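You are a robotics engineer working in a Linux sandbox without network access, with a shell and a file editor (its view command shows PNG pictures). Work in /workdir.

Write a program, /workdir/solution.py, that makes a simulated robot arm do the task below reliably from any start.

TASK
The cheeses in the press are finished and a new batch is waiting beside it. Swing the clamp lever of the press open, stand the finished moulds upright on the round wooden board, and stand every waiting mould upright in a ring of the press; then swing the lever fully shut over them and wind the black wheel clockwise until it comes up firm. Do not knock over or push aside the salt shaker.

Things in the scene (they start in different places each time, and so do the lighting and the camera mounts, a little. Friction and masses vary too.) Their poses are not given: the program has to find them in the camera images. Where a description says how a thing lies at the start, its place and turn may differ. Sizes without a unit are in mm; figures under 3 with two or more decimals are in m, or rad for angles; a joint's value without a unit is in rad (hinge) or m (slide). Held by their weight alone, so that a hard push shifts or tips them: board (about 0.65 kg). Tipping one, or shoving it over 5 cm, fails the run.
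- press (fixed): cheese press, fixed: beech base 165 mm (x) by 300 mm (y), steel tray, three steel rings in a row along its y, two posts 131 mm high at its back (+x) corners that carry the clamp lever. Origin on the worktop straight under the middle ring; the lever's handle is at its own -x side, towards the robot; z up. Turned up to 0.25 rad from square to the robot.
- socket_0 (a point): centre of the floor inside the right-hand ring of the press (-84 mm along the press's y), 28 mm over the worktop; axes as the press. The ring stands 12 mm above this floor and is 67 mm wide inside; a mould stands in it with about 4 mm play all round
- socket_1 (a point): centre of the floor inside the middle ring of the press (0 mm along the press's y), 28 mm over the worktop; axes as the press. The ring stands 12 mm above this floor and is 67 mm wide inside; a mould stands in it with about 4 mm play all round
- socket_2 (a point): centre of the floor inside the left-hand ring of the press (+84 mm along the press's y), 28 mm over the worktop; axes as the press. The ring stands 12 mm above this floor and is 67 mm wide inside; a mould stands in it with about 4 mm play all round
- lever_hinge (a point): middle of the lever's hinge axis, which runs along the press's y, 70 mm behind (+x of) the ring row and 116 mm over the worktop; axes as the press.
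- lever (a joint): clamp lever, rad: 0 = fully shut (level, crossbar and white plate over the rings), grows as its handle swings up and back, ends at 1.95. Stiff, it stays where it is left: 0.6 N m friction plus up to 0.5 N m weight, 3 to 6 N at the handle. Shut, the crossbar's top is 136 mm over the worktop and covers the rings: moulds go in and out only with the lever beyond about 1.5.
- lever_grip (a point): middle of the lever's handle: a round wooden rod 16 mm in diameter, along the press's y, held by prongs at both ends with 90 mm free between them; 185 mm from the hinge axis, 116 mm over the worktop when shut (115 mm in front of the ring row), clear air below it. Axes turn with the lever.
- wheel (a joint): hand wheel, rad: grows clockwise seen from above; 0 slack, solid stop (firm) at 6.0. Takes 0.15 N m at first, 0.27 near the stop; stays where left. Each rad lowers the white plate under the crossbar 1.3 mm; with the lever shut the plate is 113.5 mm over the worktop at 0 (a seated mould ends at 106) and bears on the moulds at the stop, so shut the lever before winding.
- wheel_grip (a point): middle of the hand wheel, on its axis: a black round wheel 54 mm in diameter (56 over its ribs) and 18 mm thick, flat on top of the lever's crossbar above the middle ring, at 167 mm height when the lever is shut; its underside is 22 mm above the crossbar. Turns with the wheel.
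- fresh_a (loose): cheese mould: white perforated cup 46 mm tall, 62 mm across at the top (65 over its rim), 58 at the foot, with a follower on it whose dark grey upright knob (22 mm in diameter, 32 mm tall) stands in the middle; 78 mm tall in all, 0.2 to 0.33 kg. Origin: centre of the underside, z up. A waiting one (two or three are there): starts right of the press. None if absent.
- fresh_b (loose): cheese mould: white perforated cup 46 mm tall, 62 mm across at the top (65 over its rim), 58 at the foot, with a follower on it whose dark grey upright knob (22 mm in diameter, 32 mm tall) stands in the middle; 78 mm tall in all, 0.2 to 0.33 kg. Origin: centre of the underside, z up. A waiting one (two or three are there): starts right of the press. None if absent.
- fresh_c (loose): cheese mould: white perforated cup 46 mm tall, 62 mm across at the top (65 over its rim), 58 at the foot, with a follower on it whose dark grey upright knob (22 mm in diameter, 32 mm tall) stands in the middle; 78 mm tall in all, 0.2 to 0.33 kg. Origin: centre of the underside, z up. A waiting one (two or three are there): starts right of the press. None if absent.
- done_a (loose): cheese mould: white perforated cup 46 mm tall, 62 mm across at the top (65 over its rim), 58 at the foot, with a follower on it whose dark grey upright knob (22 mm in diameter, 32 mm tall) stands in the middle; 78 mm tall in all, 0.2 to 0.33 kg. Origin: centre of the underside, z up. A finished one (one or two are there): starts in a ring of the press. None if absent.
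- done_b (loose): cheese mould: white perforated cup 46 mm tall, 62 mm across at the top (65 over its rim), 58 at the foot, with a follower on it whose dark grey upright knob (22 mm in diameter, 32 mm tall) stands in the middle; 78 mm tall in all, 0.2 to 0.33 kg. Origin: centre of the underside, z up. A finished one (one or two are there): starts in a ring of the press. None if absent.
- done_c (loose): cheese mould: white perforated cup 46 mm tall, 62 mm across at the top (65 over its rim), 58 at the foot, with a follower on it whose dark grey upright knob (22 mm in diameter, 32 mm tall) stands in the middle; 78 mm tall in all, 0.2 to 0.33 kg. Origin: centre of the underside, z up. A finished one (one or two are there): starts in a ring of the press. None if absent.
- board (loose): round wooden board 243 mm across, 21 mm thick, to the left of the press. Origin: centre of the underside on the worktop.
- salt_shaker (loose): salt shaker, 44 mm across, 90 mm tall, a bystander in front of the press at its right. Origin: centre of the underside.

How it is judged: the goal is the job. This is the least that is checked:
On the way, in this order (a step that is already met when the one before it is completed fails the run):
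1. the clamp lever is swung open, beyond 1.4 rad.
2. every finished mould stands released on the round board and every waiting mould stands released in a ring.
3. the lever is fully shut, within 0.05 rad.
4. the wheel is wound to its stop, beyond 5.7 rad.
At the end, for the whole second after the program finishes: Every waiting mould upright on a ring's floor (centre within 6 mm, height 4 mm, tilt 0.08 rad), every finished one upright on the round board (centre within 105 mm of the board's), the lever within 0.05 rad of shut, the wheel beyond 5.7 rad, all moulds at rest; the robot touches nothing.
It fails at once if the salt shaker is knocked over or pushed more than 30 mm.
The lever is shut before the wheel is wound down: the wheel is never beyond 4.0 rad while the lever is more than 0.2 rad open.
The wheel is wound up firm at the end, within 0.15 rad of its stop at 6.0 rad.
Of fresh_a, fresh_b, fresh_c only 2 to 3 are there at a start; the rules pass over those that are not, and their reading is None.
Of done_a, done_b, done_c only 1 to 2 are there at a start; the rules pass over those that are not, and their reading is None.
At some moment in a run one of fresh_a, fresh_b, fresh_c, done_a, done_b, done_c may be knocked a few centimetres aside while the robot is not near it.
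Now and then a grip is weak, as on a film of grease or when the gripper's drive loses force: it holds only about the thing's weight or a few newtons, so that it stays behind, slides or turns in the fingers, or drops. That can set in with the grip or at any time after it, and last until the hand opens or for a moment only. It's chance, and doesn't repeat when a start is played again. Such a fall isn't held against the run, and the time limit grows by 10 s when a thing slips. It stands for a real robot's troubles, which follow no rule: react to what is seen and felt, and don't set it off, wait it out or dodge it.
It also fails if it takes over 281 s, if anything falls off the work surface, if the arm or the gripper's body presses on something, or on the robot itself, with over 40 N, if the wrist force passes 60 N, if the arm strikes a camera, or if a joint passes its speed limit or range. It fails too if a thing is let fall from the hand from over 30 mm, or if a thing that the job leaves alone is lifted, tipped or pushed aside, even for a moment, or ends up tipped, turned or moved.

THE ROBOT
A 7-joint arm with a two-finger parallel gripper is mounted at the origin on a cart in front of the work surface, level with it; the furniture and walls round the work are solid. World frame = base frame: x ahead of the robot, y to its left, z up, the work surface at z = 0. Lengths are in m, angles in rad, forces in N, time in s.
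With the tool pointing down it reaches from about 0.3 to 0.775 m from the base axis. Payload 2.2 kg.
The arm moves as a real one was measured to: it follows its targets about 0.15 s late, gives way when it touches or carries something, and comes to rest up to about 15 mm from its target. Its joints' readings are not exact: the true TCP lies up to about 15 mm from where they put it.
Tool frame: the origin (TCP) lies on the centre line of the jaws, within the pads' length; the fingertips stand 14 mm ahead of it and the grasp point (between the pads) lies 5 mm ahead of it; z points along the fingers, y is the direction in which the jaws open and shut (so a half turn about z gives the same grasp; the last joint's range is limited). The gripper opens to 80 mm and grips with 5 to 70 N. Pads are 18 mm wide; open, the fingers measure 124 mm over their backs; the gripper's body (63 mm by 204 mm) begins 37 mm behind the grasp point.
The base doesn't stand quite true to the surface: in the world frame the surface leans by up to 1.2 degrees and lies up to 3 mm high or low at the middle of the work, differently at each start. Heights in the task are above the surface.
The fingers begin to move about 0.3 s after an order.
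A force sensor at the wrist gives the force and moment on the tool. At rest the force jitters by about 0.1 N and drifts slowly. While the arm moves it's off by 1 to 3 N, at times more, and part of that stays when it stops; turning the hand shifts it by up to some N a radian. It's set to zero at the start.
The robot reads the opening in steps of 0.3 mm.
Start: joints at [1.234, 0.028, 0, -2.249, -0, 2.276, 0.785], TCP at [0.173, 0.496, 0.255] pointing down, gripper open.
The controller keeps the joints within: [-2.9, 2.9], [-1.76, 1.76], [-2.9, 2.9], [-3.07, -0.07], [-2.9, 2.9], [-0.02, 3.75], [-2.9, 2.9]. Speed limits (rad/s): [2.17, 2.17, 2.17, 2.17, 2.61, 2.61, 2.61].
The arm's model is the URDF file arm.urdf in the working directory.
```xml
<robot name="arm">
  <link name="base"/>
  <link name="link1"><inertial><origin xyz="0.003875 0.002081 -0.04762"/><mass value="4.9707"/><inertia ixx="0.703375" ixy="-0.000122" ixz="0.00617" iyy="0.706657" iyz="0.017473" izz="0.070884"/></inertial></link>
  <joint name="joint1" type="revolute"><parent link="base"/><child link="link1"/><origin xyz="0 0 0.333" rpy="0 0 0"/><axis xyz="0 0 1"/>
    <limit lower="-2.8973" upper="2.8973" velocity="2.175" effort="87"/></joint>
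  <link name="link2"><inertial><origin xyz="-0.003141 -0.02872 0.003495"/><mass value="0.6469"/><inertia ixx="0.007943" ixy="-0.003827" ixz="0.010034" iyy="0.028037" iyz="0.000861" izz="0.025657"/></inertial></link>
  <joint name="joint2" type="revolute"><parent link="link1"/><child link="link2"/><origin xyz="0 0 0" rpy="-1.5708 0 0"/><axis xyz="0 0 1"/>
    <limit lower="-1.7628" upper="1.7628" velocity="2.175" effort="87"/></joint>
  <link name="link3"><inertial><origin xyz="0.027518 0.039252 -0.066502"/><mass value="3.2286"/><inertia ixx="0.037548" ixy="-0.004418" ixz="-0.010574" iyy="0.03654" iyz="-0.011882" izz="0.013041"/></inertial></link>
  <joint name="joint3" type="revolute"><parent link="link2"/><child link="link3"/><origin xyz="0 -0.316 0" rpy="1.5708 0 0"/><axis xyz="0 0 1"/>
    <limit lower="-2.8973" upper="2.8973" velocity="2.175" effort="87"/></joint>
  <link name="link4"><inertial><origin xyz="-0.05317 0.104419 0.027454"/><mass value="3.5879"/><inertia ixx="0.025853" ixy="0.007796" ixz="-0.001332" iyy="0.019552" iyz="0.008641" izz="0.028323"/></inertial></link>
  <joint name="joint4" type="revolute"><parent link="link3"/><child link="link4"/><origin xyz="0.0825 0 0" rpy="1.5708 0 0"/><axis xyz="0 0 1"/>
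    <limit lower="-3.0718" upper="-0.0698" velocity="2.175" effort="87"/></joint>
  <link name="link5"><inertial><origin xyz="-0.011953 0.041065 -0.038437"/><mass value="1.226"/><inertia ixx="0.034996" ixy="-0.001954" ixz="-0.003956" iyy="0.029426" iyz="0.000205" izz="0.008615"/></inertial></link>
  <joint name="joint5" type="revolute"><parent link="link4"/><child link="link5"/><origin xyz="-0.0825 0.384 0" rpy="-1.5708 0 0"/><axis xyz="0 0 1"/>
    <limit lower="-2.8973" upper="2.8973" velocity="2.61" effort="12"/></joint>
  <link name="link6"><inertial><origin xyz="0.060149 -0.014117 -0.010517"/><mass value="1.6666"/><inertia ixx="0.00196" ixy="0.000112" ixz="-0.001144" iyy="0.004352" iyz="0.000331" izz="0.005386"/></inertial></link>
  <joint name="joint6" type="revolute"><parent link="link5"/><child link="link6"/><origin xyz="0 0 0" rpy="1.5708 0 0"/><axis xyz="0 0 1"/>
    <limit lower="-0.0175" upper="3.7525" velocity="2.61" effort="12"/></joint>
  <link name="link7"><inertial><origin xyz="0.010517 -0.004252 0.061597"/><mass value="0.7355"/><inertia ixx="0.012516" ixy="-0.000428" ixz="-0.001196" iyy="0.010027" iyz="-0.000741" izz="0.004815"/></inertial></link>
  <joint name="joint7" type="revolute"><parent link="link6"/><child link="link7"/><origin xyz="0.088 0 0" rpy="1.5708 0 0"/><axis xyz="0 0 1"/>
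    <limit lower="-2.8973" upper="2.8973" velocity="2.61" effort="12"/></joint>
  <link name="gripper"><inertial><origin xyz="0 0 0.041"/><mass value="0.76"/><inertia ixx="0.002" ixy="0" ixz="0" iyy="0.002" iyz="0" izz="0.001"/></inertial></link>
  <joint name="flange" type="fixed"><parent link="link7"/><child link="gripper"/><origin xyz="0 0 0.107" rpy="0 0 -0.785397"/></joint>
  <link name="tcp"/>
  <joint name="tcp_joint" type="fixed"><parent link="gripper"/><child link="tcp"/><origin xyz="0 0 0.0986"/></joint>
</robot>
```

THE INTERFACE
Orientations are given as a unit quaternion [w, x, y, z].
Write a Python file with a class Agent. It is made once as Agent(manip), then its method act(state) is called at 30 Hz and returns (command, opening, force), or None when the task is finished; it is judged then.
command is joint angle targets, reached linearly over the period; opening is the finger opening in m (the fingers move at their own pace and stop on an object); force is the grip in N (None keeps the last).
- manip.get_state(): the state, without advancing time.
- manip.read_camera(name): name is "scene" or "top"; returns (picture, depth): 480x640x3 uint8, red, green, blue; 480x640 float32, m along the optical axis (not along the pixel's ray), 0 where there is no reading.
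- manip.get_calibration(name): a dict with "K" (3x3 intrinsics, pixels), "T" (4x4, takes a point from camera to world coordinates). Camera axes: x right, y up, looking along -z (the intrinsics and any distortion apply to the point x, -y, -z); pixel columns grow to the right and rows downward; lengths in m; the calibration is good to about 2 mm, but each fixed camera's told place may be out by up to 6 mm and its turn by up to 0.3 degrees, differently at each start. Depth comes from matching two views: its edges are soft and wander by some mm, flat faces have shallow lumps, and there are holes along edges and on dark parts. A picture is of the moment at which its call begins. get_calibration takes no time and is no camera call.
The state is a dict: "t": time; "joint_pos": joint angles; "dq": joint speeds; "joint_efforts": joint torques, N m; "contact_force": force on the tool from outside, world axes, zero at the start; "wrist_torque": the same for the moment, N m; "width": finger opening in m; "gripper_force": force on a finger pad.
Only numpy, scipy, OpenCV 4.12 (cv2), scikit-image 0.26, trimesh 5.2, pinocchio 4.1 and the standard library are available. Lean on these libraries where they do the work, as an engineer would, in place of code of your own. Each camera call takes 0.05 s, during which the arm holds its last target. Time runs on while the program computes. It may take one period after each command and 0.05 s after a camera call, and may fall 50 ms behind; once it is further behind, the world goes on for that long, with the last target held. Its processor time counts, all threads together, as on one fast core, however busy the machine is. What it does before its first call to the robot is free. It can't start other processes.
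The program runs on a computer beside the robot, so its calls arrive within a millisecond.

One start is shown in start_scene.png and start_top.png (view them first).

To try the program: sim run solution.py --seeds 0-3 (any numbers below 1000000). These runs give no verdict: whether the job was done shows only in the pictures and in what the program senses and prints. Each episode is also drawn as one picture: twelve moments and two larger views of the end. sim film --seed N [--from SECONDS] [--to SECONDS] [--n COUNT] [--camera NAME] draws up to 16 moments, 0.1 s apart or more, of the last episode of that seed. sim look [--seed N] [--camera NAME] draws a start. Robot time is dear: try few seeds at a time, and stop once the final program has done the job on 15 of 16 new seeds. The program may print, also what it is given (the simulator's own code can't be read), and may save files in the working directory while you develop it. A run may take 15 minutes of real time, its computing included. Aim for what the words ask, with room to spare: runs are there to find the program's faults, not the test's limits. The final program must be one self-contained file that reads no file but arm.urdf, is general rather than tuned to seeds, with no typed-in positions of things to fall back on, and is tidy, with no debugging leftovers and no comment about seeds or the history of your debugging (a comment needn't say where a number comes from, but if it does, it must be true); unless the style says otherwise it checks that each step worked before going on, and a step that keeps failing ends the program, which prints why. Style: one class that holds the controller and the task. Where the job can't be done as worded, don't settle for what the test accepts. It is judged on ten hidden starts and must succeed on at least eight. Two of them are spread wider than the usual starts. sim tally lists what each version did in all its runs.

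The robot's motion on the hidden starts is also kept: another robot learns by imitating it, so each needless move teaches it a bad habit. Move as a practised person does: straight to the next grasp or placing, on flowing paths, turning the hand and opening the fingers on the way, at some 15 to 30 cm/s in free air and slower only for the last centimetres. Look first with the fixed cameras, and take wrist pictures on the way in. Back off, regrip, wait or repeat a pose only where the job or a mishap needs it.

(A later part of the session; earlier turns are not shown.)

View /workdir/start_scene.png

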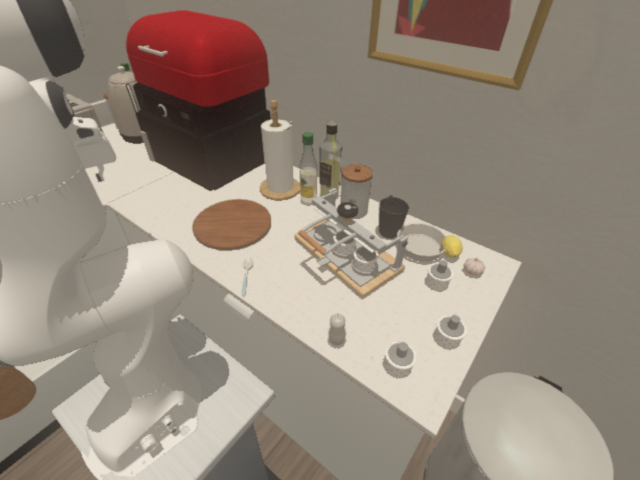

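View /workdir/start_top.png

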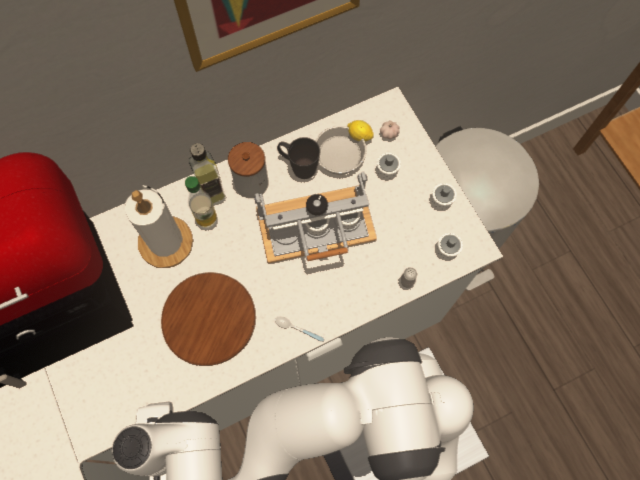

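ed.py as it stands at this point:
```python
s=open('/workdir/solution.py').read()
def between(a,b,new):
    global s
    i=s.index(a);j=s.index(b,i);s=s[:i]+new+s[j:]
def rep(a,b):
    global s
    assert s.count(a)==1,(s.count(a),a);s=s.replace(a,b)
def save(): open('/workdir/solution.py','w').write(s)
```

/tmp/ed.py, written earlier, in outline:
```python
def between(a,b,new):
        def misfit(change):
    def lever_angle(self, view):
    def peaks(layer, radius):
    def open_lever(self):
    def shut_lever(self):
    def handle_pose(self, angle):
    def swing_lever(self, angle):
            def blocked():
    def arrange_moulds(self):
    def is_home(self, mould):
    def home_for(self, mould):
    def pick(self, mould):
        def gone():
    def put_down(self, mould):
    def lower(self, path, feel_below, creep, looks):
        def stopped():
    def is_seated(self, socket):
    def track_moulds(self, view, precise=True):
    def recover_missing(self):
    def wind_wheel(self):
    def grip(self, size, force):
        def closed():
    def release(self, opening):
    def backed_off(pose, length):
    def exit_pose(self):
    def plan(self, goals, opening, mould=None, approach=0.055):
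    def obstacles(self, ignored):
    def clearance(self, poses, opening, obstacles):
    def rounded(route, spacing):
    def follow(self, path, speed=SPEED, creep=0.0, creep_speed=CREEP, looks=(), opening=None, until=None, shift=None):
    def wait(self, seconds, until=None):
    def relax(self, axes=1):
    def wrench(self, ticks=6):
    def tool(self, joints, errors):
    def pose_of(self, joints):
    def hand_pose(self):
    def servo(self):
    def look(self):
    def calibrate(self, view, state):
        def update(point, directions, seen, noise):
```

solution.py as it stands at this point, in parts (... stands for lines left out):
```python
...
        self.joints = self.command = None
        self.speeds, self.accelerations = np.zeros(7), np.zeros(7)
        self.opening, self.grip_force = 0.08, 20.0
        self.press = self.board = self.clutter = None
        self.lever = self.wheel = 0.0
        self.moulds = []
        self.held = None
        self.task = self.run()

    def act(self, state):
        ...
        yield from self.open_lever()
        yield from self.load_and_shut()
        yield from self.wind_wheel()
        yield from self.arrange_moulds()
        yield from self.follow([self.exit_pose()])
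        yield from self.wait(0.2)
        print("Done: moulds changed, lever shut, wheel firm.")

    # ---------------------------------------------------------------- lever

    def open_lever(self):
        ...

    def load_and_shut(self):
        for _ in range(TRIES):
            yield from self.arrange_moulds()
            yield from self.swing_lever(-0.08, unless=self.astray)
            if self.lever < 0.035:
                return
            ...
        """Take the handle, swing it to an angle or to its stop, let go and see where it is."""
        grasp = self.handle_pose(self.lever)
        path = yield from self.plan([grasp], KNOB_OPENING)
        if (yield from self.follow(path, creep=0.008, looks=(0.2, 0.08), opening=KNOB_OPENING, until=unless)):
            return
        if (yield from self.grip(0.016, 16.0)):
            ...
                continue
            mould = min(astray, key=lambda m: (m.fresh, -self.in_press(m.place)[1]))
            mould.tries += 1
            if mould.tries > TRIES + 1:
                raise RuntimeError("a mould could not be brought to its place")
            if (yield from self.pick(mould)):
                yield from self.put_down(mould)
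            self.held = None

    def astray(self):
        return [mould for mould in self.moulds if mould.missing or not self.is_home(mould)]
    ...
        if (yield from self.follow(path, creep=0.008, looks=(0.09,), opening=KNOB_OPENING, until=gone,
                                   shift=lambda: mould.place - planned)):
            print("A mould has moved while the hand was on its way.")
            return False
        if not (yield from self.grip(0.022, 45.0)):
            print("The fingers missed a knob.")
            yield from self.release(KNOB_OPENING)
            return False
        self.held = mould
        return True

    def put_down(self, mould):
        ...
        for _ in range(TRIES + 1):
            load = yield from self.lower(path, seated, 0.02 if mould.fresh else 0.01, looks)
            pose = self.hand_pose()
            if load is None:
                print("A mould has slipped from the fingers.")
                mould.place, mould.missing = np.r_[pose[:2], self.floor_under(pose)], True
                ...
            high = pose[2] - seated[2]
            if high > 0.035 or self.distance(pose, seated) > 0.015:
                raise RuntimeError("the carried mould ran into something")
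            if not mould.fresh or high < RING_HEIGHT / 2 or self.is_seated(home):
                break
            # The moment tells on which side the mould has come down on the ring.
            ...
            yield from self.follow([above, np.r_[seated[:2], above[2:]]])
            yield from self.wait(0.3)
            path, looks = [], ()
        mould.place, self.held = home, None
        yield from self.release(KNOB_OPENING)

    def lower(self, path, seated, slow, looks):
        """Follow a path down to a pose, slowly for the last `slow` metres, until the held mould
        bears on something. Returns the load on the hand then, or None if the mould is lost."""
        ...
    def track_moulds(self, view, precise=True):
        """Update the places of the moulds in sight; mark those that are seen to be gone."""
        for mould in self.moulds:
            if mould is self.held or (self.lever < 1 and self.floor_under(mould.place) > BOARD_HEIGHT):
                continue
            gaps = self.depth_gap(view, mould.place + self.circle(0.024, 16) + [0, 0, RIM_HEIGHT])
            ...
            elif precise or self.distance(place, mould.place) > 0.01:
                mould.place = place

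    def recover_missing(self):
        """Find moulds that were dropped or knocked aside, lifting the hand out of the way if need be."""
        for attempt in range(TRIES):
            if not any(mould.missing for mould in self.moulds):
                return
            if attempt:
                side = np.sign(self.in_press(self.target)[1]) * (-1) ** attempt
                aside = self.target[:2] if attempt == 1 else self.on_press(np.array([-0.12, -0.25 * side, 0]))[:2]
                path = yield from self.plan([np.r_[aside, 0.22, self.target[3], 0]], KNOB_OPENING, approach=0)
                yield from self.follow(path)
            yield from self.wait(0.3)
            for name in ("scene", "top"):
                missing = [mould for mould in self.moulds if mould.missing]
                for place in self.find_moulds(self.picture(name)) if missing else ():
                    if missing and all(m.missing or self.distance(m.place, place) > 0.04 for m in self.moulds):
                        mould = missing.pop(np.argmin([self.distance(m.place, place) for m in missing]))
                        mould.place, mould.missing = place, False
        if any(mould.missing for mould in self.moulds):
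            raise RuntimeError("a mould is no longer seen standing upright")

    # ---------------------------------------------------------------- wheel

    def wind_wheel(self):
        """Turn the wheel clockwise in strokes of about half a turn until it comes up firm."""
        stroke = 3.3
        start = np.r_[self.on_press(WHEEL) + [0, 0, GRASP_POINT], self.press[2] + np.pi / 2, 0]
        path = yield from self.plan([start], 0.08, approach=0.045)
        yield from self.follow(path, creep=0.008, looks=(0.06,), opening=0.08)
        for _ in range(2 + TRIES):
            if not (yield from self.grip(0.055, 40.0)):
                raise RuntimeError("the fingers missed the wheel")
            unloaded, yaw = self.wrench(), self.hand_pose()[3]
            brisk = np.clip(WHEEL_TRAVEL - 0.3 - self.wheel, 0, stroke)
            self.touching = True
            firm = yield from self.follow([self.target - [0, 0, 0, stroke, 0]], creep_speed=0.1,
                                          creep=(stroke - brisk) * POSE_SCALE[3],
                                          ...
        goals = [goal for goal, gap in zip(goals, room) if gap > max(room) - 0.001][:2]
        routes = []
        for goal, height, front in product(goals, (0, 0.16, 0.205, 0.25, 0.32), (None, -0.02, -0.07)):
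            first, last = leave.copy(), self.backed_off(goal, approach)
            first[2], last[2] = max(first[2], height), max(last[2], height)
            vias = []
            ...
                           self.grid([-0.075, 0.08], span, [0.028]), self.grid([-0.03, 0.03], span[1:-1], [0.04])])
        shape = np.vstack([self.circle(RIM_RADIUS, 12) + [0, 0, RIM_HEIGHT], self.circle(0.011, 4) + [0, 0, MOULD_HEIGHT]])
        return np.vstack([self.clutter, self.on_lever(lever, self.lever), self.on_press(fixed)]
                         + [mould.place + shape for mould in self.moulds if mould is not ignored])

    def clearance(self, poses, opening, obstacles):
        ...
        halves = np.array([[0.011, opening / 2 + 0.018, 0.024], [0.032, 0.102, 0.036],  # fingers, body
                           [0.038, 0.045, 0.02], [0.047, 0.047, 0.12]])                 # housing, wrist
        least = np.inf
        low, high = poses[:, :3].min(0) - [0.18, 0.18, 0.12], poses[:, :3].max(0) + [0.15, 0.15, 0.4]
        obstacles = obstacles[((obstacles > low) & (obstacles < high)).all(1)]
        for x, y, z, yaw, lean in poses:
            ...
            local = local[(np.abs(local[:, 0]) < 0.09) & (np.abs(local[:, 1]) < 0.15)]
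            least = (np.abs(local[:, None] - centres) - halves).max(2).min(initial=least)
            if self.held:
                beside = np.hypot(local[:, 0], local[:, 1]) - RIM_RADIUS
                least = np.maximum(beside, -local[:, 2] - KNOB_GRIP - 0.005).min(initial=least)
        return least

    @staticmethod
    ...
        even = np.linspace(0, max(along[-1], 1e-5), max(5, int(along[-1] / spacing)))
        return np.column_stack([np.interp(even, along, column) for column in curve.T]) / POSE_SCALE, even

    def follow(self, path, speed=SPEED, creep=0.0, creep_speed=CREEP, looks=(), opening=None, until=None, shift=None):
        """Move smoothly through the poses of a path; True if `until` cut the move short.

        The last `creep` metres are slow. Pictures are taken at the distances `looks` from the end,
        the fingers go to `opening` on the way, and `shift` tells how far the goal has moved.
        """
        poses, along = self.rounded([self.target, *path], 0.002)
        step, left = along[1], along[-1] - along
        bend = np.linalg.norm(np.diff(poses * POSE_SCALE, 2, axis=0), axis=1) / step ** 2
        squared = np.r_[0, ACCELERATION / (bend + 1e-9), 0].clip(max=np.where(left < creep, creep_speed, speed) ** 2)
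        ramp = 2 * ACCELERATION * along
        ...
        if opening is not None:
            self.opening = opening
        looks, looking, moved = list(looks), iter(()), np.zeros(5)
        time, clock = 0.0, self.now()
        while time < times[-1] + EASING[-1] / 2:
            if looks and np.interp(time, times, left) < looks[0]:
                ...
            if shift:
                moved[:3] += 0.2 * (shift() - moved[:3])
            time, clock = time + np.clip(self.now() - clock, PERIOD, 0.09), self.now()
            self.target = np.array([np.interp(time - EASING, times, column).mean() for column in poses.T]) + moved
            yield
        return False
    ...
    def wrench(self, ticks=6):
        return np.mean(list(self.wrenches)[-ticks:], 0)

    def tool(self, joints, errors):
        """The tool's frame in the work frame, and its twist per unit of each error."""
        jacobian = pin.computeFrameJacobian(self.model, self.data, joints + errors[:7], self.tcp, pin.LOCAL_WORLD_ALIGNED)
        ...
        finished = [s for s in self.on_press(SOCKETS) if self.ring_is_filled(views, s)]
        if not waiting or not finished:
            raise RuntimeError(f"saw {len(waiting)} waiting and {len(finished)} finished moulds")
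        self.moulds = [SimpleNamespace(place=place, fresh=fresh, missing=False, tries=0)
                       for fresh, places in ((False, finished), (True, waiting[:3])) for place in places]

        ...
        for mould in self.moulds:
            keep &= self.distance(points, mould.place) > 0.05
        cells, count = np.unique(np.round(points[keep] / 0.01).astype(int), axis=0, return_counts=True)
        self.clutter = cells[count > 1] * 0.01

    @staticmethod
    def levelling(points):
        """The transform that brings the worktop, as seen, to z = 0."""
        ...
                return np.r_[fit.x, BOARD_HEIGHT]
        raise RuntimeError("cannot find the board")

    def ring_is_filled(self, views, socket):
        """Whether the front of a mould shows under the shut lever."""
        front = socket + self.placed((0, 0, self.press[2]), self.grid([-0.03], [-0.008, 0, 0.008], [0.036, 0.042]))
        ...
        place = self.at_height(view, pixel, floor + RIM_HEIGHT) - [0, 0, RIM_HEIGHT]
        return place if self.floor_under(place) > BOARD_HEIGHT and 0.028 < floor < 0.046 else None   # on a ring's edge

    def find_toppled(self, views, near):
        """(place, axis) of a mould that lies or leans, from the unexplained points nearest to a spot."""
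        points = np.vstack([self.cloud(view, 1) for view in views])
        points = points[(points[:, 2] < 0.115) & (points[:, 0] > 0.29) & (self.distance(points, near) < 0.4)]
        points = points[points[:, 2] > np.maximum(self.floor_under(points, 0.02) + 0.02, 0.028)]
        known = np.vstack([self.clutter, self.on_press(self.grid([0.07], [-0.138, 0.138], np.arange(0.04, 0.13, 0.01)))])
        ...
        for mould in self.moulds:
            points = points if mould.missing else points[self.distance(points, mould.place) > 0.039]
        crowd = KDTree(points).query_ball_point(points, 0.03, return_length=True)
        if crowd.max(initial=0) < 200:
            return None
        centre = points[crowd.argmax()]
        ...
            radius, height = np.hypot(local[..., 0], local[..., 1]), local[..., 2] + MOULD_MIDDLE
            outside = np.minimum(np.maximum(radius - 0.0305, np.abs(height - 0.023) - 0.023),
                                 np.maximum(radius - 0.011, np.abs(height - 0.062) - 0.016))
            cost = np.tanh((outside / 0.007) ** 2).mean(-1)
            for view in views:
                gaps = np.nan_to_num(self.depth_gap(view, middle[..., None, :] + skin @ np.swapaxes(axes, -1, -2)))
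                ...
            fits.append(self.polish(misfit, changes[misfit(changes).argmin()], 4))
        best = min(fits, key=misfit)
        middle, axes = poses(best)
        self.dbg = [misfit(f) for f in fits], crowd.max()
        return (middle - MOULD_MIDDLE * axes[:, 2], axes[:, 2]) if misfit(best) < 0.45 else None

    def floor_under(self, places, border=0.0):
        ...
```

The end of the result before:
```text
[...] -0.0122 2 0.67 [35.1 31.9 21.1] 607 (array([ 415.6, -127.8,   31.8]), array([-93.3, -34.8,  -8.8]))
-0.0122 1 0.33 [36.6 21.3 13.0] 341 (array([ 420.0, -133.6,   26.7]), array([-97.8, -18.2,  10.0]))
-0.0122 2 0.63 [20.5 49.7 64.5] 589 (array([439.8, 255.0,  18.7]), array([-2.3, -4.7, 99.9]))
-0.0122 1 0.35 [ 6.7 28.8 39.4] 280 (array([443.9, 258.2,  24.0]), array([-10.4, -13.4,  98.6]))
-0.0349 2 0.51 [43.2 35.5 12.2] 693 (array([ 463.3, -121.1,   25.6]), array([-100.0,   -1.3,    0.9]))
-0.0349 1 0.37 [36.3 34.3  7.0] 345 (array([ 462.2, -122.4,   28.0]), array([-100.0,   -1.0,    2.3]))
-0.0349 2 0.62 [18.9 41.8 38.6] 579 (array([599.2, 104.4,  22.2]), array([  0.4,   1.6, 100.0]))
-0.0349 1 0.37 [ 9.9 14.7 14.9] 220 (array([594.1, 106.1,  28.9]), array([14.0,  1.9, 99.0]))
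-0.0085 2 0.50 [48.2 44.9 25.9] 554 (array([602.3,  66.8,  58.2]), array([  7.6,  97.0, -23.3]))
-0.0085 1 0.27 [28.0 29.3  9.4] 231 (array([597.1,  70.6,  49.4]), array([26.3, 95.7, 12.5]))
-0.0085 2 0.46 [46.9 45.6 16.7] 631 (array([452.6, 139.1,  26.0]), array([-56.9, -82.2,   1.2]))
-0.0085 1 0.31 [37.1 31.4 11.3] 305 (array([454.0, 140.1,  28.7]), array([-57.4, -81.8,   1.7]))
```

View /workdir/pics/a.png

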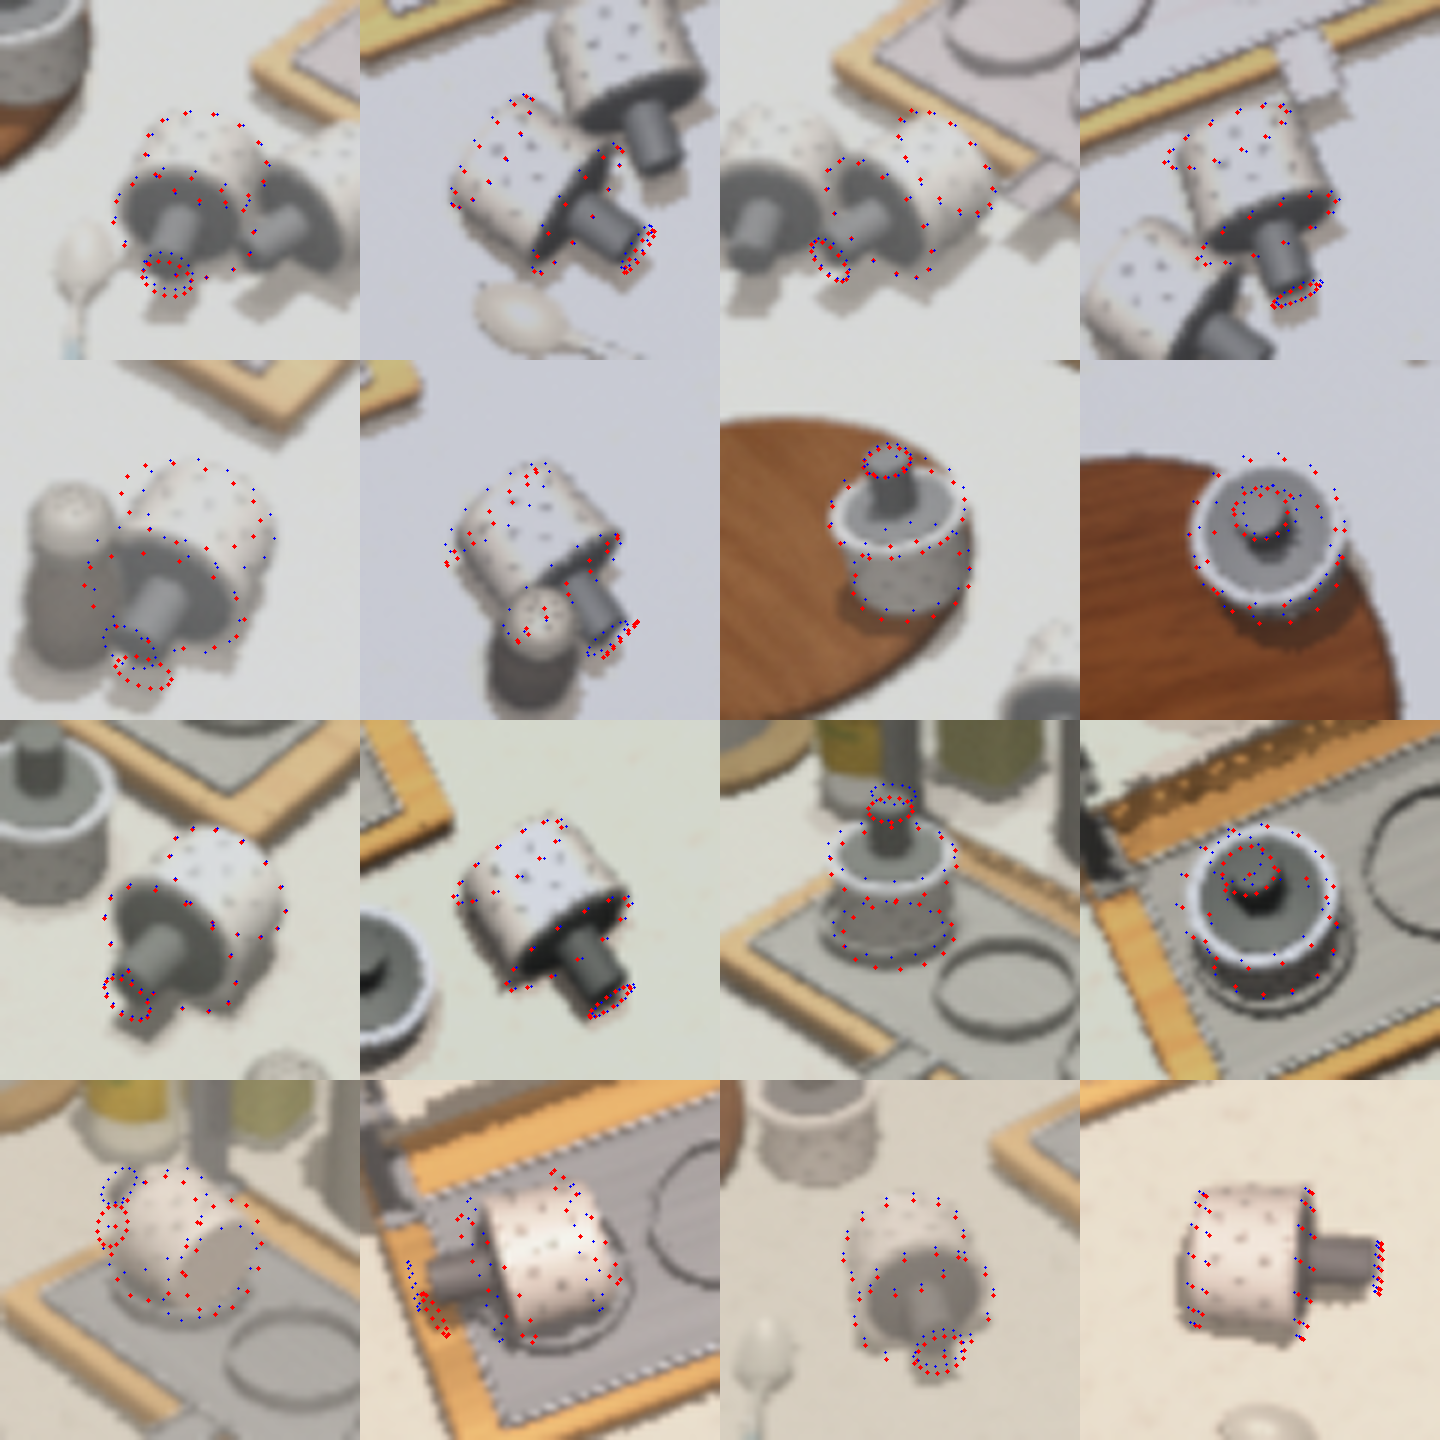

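```bash
cd /workdir; export OMP_NUM_THREADS=1 OPENBLAS_NUM_THREADS=1; python3 - <<'E'
from ed import *
between("    def find_toppled","        points = points[(points[:, 2] < 0.115)",'''    def find_toppled(self, view, near):
        """(place, axis) of a mould that lies or leans, fitted to the unexplained points round a spot."""
        points = self.cloud(view, 1)
''')
rep("crowd.max(initial=0) < 200","crowd.max(initial=0) < 110")
between("            cost = np.tanh((outside","        fits = []",'''            seen_through = np.nan_to_num(self.depth_gap(view, middle[..., None, :] + skin @ np.swapaxes(axes, -1, -2)))
            knob = middle[..., None, :] + np.array([[0.032], [0.038], [0.044]]) * axes[..., None, :, 2]
            across = np.cross(axes[..., None, :, 2], knob - view.camera.T[:3, 3])
            across /= np.linalg.norm(across, axis=-1, keepdims=True)
            darker = sum(np.tanh(3 * (self.sample(view, view.shade, knob + side * 0.015 * across)
                                      - self.sample(view, view.shade, knob + side * 0.007 * across))) for side in (-1, 1))
            return (np.tanh((outside / 0.007) ** 2).mean(-1) + 0.5 * np.clip(seen_through / 0.02, 0, 1).mean(-1)
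                    - 0.05 * darker.mean(-1))

''')
rep("        self.dbg = [misfit(f) for f in fits], crowd.max()\n","");rep("misfit(best) < 0.45","misfit(best) < 0.33")
rep("missing=False, tries=0)","missing=False, tries=0, axis=None)")
rep("        self.moulds = []\n","        self.moulds = []                    # each has a place, and an axis unless it is known to stand upright\n")
rep("self.press = self.board = self.clutter = None","self.press = self.board = self.clutter = self.bare_spots = None")
rep("        self.held = None\n        self.task","        self.held, self.held_axis = None, UP\n        self.task")
rep("TRIES = 4\n","TRIES = 4\nUP = np.array([0.0, 0.0, 1.0])\n")
rep('''        self.clutter = cells[count > 1] * 0.01
''','''        self.clutter = cells[count > 1] * 0.01
        self.bare_spots = np.vstack([self.find_bare_spots(views["top"]), *waiting])
''')
rep("    def ring_is_filled",'''    def find_bare_spots(self, view):
        """Places near the robot where the worktop is flat and evenly light."""
        spots = self.grid(np.arange(0.3, 0.56, 0.03), np.arange(-0.48, 0.49, 0.03), [0])
        patches = spots[:, None] + self.grid(*[np.arange(-0.048, 0.049, 0.008)] * 2, [0])
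        flat = np.mean(np.abs(self.depth_gap(view, patches)) < 0.014, 1) > 0.95
        plain = np.ptp(self.sample(view, view.shade, patches), axis=1) < 0.2
        return spots[flat & plain & (self.floor_under(spots, 0.06) == 0)]

    def ring_is_filled''')
rep('''            if mould.tries > TRIES + 1:
                raise RuntimeError("a mould could not be brought to its place")
            if (yield from self.pick(mould)):
                yield from self.put_down(mould)
            self.held = None
''','''            if mould.tries > 2 * TRIES:
                raise RuntimeError("a mould could not be brought to its place")
            if mould.axis is not None:
                yield from self.stand_up(mould)
            else:
                turns = (0, 0.4, -0.4, 0.8, 1.2, 1.6, -0.8, -1.2)
                grasps = [np.r_[mould.place + KNOB_GRIP * UP, self.press[2] + turn, 0] for turn in turns]
                if (yield from self.pick(mould, grasps)):
                    yield from self.put_down(mould)
            self.held, self.held_axis = None, UP
''')
between("    def pick","        if not (yield from self.grip(0.022",'''    def pick(self, mould, grasps):
        """Grip a mould by its knob in one of the poses. False if it has moved or the grip is empty."""
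        planned = mould.place.copy()
        path = yield from self.plan(grasps, KNOB_OPENING, mould)

        def gone():
            return mould.missing or np.linalg.norm(mould.place - planned) > 0.012

        if (yield from self.follow(path, creep=0.006, looks=(0.12,), opening=KNOB_OPENING, until=self.bumped,
                                   unless=gone, shift=lambda: mould.place - planned)):
            print("A mould is not where it was.")
            mould.missing = True
            return False
''')
rep('''            print("The fingers missed a knob.")
            yield from self.release(KNOB_OPENING)
''','''            print("The fingers missed a knob.")
            yield from self.release(0.08)
            mould.missing = True
''')
between("            if load is None:","            if not mould.fresh or high",'''            high, aside = pose[2] - seated[2], self.distance(pose, seated)
            if load is None:
                print("A mould has slipped from the fingers.")
                mould.missing = high > 0.01 or aside > 0.015
                break
            if high > 0.035 or aside > 0.015:
                raise RuntimeError("the carried mould ran into something")
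''')
rep('''        mould.place, self.held = home, None
        yield from self.release(KNOB_OPENING)

''','''        else:
            mould.missing = True
        mould.place = np.r_[pose[:2], self.floor_under(pose)] if mould.missing else home
        self.held = None
        yield from self.release(KNOB_OPENING)

    def stand_up(self, mould):
        """Take a fallen or tilted mould by its knob and stand it on a bare spot of the worktop.

        The hand turns the knob towards the base and then leans, which raises the knob.
        """
        tilt, heading = np.arccos(mould.axis[2]), np.arctan2(mould.axis[1], mould.axis[0])
        print(f"Standing up a mould that is tilted by {tilt:.1f} rad.")
        lean = -np.clip(tilt - 0.35, 0, 1.15)
        knob = mould.place + (KNOB_GRIP - 0.002) * mould.axis + 0.008 * np.sin(tilt) * UP
        bearing = np.arctan2(knob[1], knob[0])
        turn = (heading - bearing) % (2 * np.pi) - np.pi if tilt > 0.2 else 0.0
        half_turn = np.pi if turn < -1.6 else 0.0
        yaw = bearing + turn + half_turn
        if not (yield from self.pick(mould, [np.r_[knob, yaw + extra, 0] for extra in (0, 0.2, -0.2)])):
            return
        self.held_axis = self.placed((0, 0, -yaw), mould.axis)
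        height = KNOB_GRIP * np.cos(tilt + lean) + RIM_RADIUS * np.sin(tilt + lean)
        spots = sorted(self.bare_spots, key=lambda spot: self.distance(spot, knob))
        goals = [np.array([x, y, height, np.arctan2(y, x) + half_turn, lean]) for x, y, _ in spots if np.hypot(x, y) < 0.58]
        path = yield from self.plan(goals, 0.08, mould)
        seated = path.pop()
        load = yield from self.lower(path, seated, 0.02, ())
        if load is not None and self.hand_pose()[2] > seated[2] + 0.025:
            raise RuntimeError("the carried mould ran into something")
        mould.place, mould.missing, self.held = np.r_[self.target[:2], 0], True, None
        yield from self.release(0.08)
        yield from self.follow([self.exit_pose(), np.r_[self.exit_pose()[:2], 0.2, seated[3] - half_turn / 2, 0]])

''')
rep("if mould is self.held or (self.lever < 1 and self.floor_under(mould.place) > BOARD_HEIGHT):","covered = self.lever < 1 and self.floor_under(mould.place) > BOARD_HEIGHT\n            if covered or mould is self.held or mould.missing or mould.axis is not None:")
between("    def recover_missing","    # ------",'''    def recover_missing(self):
        """Find moulds that were dropped or knocked aside, moving the hand out of the way if need be."""
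        for mould in self.moulds:
            for attempt in range(TRIES + 1):
                if not mould.missing:
                    break
                if attempt:
                    aside = self.on_press(np.array([-0.12, 0.28 * (-1) ** attempt, 0])) if attempt > 1 else self.target
                    goal = np.r_[aside[:2], max(self.target[2], 0.2), self.target[3] if attempt == 1 else 0, 0]
                    yield from self.follow((yield from self.plan([goal], KNOB_OPENING, approach=0)))
                yield from self.wait(0.2)
                self.search(mould)
            if mould.missing:
                raise RuntimeError("a mould cannot be found")

    def search(self, mould):
        """Look for a missing mould with both cameras: upright, or else fallen and at rest."""
        known = [other.place for other in self.moulds if not other.missing]
        for name in ("scene", "top"):
            places = [place for place in self.find_moulds(self.picture(name))
                      if all(self.distance(place, other) > 0.04 for other in known)]
            if places:
                place = min(places, key=lambda place: self.distance(place, mould.place))
                may_be_perched = mould.fresh and self.floor_under(place) > BOARD_HEIGHT
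                mould.place, mould.axis, mould.missing = place, UP if may_be_perched else None, False
                return
        for name in ("scene", "top") if self.target[2] > 0.19 else ():
            first = self.find_toppled(self.picture(name), mould.place)
            second = first and self.find_toppled(self.picture(name), mould.place)
            if second and np.linalg.norm(second[0] - first[0] + MOULD_MIDDLE * (second[1] - first[1])) < 0.005:
                (mould.place, mould.axis), mould.missing = second, False
                return

''')
rep("opening=KNOB_OPENING, until=unless)","opening=KNOB_OPENING, unless=unless)")
rep("if mould is not ignored])","if mould is not ignored and not mould.missing])")
rep("first, last = leave.copy(), self.backed_off(goal, approach)","first, last = leave.copy(), goal + [0, 0, approach, 0, 0] if self.held else self.backed_off(goal, approach)")
rep("        low, high = poses[:, :3].min(0) - [0.18, 0.18, 0.12], poses[:, :3].max(0) + [0.15, 0.15, 0.4]","        reach = 0.15 + 0.25 * np.abs(poses[:, 4]).max()\n        low, high = poses[:, :3].min(0) - [reach, reach, 0.12], poses[:, :3].max(0) + [reach, reach, 0.4]")
between("                beside = np.hypot(local","        return least",'''                along = local @ self.held_axis
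                beside = np.linalg.norm(local - along[:, None] * self.held_axis, axis=1) - RIM_RADIUS
                least = np.max([beside, along, -along - KNOB_GRIP - 0.005], 0).min(initial=least)
''')
between("    def follow(","        poses, along = self.rounded([self.target",'''    def follow(self, path, speed=SPEED, creep=0.0, creep_speed=CREEP, looks=(), opening=None,
               until=None, unless=None, shift=None):
        """Move smoothly through the poses of a path; True if the move was cut short.

        `until` stops the move at once and `unless` brakes it. The last `creep` metres are slow.
        Pictures are taken at the distances `looks` from the end, the fingers go to `opening` on
        the way, and `shift` tells how far the goal has moved.
        """
''')
between("        time, clock = 0.0","            self.target = np.array([np.interp(time - E",'''        time, rate, clock = 0.0, 1.0, self.now()
        while time < times[-1] + EASING[-1] / 2:
            remaining = np.interp(time - EASING.mean(), times, left)
            if looks and remaining < looks[0]:
                looks, looking = [mark for mark in looks if mark < remaining - 0.02], self.look()
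            next(looking, None)
            if rate < 1 or (unless and unless()):
                rate -= 4 * PERIOD
            elif shift:
                moved[:3] += 0.2 * (shift() - moved[:3])
            if rate < 0 or (until and until()):
                return True
            time, clock = time + rate * np.clip(self.now() - clock, PERIOD, 0.09), self.now()
''')
rep("            yield\n        return False\n\n    def wait","            yield\n        return rate < 1\n\n    def wait")
rep("    def tool(self",'''    def bumped(self):
        """Whether something has just pushed the hand upwards."""
        return self.wrench(2)[2] - self.wrenches[0][2] > 10

    def tool(self''')
rep('''        yield from self.arrange_moulds()
        yield from self.follow([self.exit_pose()])
''','''        yield from self.follow([self.exit_pose()])
        yield from self.arrange_moulds()
        if self.target[2] < WHEEL[2]:
            yield from self.follow([self.exit_pose()])
''')
save()
E
cat > drop_tail.py <<'E'
_pd=Agent.put_down
def _put(a,mould):
    if not hasattr(a,'n'): a.n=0;a.rng=np.random.default_rng(int(a.press[0]*1e6))
    if hasattr(mould,'dropped') or a.state['t']>170: return (yield from _pd(a,mould))
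    mould.dropped=1;y0=a.in_press(a.target)[1];y1=a.in_press(a.home_for(mould))[1];y=a.rng.uniform(max(y0,-.28),y1-.03);k=0
    for _ in _pd(a,mould):
        if k or a.in_press(a.target)[1]>y:
            k+=1
            if k<8: a.opening=.04 if k<7 else 0
        yield
Agent.put_down=_put
E
cat solution.py dbg_tail.py drop_tail.py > droptest.py; time sim run droptest.py --seeds 4,5,8,9 | grep -v plan
```

```text
seed 4: ran (43.61 s, 0.92 s of it while the program computed)
  peaks (forces smoothed over 0.04 s; joint_speed as a share of its limit): {'wrist_N': 8.65, 'joint_speed': 0.61}
  printed:
    4.2 grip (True, 15.8, 'err', ([-0.2, -0. , -1.5, -3.9, -2. ]), ([ 1.8, -0.3, -2.9]))
    7.0 swing_lever (float64(1.66), ([ 650.4,  -37.3,  304.2, 1367. ,  -12.1]))
    10.5 grip (True, 21.2, 'err', ([-0. , -0.4,  1. ,  5.9,  2.6]), ([0.1, 0.5, 0.3]))
    12.9 lower (None, 'rel', ([0.4, 0.3, 4.2]))
    A mould has slipped from the fingers.
    13.6 put_down [-203.8  358.    21. ]
    17.1 grip (True, 21.2, 'err', ([ 0.8,  0.1, -0.3, -4.5,  3.9]), ([-0. ,  0.6,  1. ]))
    19.1 lower (None, 'rel', ([ 10.2, -38.9,  58.3]))
    A mould has slipped from the fingers.
    19.7 put_down [-168.8  243.7   21. ]
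    Standing up a mould that is tilted by 1.6 rad.
    24.2 grip (True, 21.2, 'err', ([ 1.4, -0.2, -1.2,  2.1,  3.5]), ([-0. ,  0.1,  0.1]))
    26.6 lower (([ -0.1,  -0.4,  10.3, -54.7, 191.7,  12.8]), 'rel', ([0.3, 0.8, 8.5]))
    31.0 grip (True, 21.8, 'err', ([ 0.8, -0.2, -0.2, -0.4, -3.3]), ([0.4, 0.2, 1.1]))
    33.2 lower (([ -0.5,  -1.8,   4.3, -31.2,  14. ,  -0.2]), 'rel', ([-1. ,  0.6, -8. ]))
    33.8 put_down [-192.3  278.2   21. ]
    38.0 grip (True, 21.2, 'err', ([ 0.8, -0.8,  0.9, -4.5,  1.9]), ([0.1, 0.3, 0.9]))
    40.1 lower (None, 'rel', ([ -8.8, -26.2,  61.5]))
    A mould has slipped from the fingers.
    40.7 put_down [-2.7 56.6 28. ]
    Standing up a mould that is tilted by 1.5 rad.
    Stopped at 41.9 s: there is no clear path for the hand
    data/r0.0009 33 pictures; errors [  3.8   8.4   2.9  -6.3  10.4 -11.2   2.3  -4.    0.9   5.3  -2.6  -0.5   1.4]
seed 5: ran (82.43 s, 0.61 s of it while the program computed)
  peaks (forces smoothed over 0.04 s; joint_speed as a share of its limit): {'wrist_N': 17.16, 'joint_speed': 0.61}
  printed:
    3.8 grip (True, 15.8, 'err', ([ 0.4, -0.6, -1. , -4. , -0.3]), ([ 2.2, -1.5, -2.3]))
    6.6 swing_lever (float64(1.68), ([ 666.1,   37.4,  304.4, 1470.6,  -12.7]))
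    10.0 grip (True, 21.2, 'err', ([ 0.1, -0.1,  1. ,  6.3,  3. ]), ([ 0.4, -0.3,  1.2]))
    11.8 lower (None, 'rel', ([ 21.2, -49.2,  58.3]))
    A mould has slipped from the fingers.
    12.5 put_down [-165.7  290.5   21. ]
    Standing up a mould that is tilted by 1.4 rad.
    A mould is not where it was.
    Standing up a mould that is tilted by 1.4 rad.
    A mould is not where it was.
    Standing up a mould that is tilted by 1.4 rad.
    23.0 grip (True, 21.2, 'err', ([-0.3, -1. ,  0.1,  6.9, -3.2]), ([-0.1, -0.5,  1.3]))
             4.6,  16. ,  -2.5,   6.9,  -6.3,  -2. ]), 3)
    27.8 lower (([ -1.5,   0.2,  12.4, 152. , 161.9,  10.2]), 'rel', ([-0.4, -1.9,  5.5]))
    33.2 grip (True, 21.2, 'err', ([ 0.5,  0.3, -0.2, -6.3,  1.3]), ([ 0.6, -0.7,  0.1]))
    36.0 lower (None, 'rel', ([0.1, 0.1, 5.7]))
    A mould has slipped from the fingers.
    36.7 put_down [-191.9  337.3   21. ]
    41.1 grip (True, 21.2, 'err', ([ 0.6, -1.6, -1.1, -6.9,  2.6]), ([ 0.5, -0.3,  0.6]))
    45.1 lower (([ -0.7,  -1.2,   7.1, -17.8,  22.4,   1.5]), 'rel', ([0.4, 1.7, 1. ]))
    45.7 put_down [-184.8  257.9   21. ]
    51.0 grip (True, 21.2, 'err', ([ 1.2, -1.1, -0.3, -4.2,  3.8]), ([ 0.4, -0. ,  0.1]))
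    53.7 lower (None, 'rel', ([ 1.2,  0.1, 14. ]))
    A mould has slipped from the fingers.
    54.4 put_down [ 2.  84.3 28. ]
    58.3 grip (True, 21.2, 'err', ([ 0.3, -0.7, -0.6, -6.6,  0.4]), ([ 0.4, -0.5, -0.4]))
    60.7 lower (([ -1.6,  -0.8,   2.7, -20.6,  22.6,  -1. ]), 'rel', ([ 0.1,  0. , 15.8]))
    61.3 put_down [ -0.9 -84.8  28. ]
    61.5 arrange_moulds [([-21.8,  33.7,   0. ]), ([ 15.6, -76.6,   0. ]), ([ -0.9, -84.8,  28. ]), ([-2.8, 88.9, 28. ])]
    65.2 grip (True, 15.8, 'err', ([ 0.1, -0.3,  0.7, -5. , -2.1]), ([-1.4, -0.2,  1.4]))
    68.5 swing_lever (float64(0.01), ([ 464.6,   61.3,  115.6, 1485.5,  453.7]))
    71.0 grip (True, 53.1, 'err', ([ 0.3, -0.2,  0.8, -3. ,  2.6]), ([ 1.3, -0.7,  1.1]))
    77.6 grip (True, 53.1, 'err', ([ 0.5,  0.5, -0.2, -3.1,  1.8]), ([ 0.4,  0.8, -0.7]))
    80.2 wind_wheel 6.051507330293917
    80.8 arrange_moulds [([-21.8,  33.7,   0. ]), ([ 15.6, -76.9,   0. ]), ([ -0.6, -84.8,  28. ]), ([-2.8, 88.9, 28. ])]
    Done: moulds changed, lever shut, wheel firm.
    data/r-0.0435 57 pictures; errors [  6.    5.7   2.1  -0.2  11.3 -18.1   5.6   2.7   1.5  -1.7  -0.2   0.8   0.3]
seed 8: ran (25.86 s, 0.42 s of it while the program computed)
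  peaks (forces smoothed over 0.04 s; joint_speed as a share of its limit): {'wrist_N': 10.28, 'joint_speed': 0.6}
  printed:
    3.8 grip (True, 15.8, 'err', ([-1.4, -0.2, -2.1, -4.5, -4.6]), ([ 0.4, -0.8, -1.6]))
    6.6 swing_lever (float64(1.67), ([ 645. ,   68. ,  304.6, 1719.2,  -11.5]))
    10.1 grip (True, 21.2, 'err', ([ 0.4, -0.1,  1.1,  6.8,  3.9]), ([-0.5,  1.2,  0. ]))
    11.8 lower (None, 'rel', ([ 0.4, -1.9, 38.2]))
    A mould has slipped from the fingers.
    12.5 put_down [-91.5 359.8  21. ]
    15.9 grip (True, 21.2, 'err', ([ 0.1, -0. ,  0.5, -0.9,  0.8]), ([-0.3,  1.1,  0.3]))
    17.8 lower (None, 'rel', ([ 19.7, -49.5, 117.5]))
    A mould has slipped from the fingers.
    18.5 put_down [-79.5 309.9  21. ]
    Standing up a mould that is tilted by 1.0 rad.
    22.2 grip (False, 0.3, 'err', ([ 0.4, -0.7,  0.1, -1.1,  2.8]), ([ 0.3, -0.9,  0.2]))
    The fingers missed a knob.
    Standing up a mould that is tilted by 1.5 rad.
    Stopped at 24.2 s: there is no clear path for the hand
    data/r-0.0336 24 pictures; errors [  1.6   1.6   3.7 -11.3  10.2 -13.6   5.4   2.7   1.3   2.1  -2.   -3.6  -0.7]
seed 9: ran (54.11 s, 0.42 s of it while the program computed)
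  peaks (forces smoothed over 0.04 s; joint_speed as a share of its limit): {'wrist_N': 10.73, 'joint_speed': 0.79}
  printed:
    4.0 grip (True, 15.8, 'err', ([ 1.7,  0. ,  0.1, -5. ,  1.8]), ([ 1. ,  0.4, -1.2]))
    6.8 swing_lever (float64(1.64), ([ 658.2,   21.8,  303.5, 1722.7,  -12.8]))
    10.3 grip (True, 21.2, 'err', ([ 0.1, -0.5,  1. ,  5.1,  3.8]), ([-0.5, -0.8,  1.1]))
    11.8 lower (None, 'rel', ([  85.1, -210.8,   57.4]))
    A mould has slipped from the fingers.
    12.5 put_down [-56.6 153.9   0. ]
    Standing up a mould that is tilted by 1.5 rad.
    16.0 grip (True, 21.2, 'err', ([ 1.2, -0.3, -1.6, -3.2,  1.7]), ([-0.3, -0.6, -0.1]))
             7.4,  16. ,  16. ,  16. ]), 3)
    18.9 lower (([-0.7,  1.1,  4.9, 40.1, 83.4, -6.7]), 'rel', ([ 0.4, -0.4,  0.7]))
    23.5 grip (True, 21.2, 'err', ([ 0.6,  0.1, -0.4, -6.6, -0.2]), ([-0.6, -0.6,  0.9]))
    26.9 lower (([ -1.2,  -2. ,   5.5, -25.4,  12.6,   0.9]), 'rel', ([-0.3,  1.2, -0.5]))
    27.4 put_down [-114.2  372.8   21. ]
    31.5 grip (True, 21.2, 'err', ([ 0.4, -1.5, -0.8, -4.6,  1. ]), ([-0.7, -0.2,  0.6]))
    34.5 lower (None, 'rel', ([ 1.5,  0.8, 18.8]))
    A mould has slipped from the fingers.
    35.2 put_down [ 1.2 84.5 28. ]
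    Standing up a mould that is tilted by 0.0 rad.
    37.7 grip (False, 0.3, 'err', ([ 1.1,  0.5, -1.8, -8.5,  1.1]), ([-0.5, -0.3, -0.3]))
    The fingers missed a knob.
    42.0 grip (True, 21.2, 'err', ([ 0.3, -0.9,  1.2,  3.7,  2.6]), ([-0.5, -0.7,  0.7]))
    43.8 lower (None, 'rel', ([-0.7,  0.4, 33.8]))
    A mould has slipped from the fingers.
    44.5 put_down [ -0.5 -83.5  28. ]
    Standing up a mould that is tilted by 1.5 rad.
    49.7 grip (True, 21.2, 'err', ([ 0.1,  0.2, -0. , -5.7, -2. ]), ([-0.6,  0. , -0.2]))
             0.9, -19.6,   3. ,  -2.3]), 3)
    52.7 lower (([  4.1,  -2.2,   2.7,  -9.2, -28.4,  -0. ]), 'rel', ([ 0.2, -0.3, 30.9]))
    Stopped at 52.7 s: the carried mould ran into something
    data/r-0.0239 37 pictures; errors [  2.1   6.5  -0.2 -13.3  11.5  -8.4   6.3  -4.5  -0.3   8.2   3.2  -1.    1. ]
seed 4 drawn, picture: /workdir/pics/film_26_4.png
seed 5 drawn, picture: /workdir/pics/film_26_5.png
seed 8 drawn, picture: /workdir/pics/film_26_8.png
seed 9 drawn, picture: /workdir/pics/film_26_9.png
4 run

real	6m18.310s
user	0m0.077s
sys	0m0.020s
```

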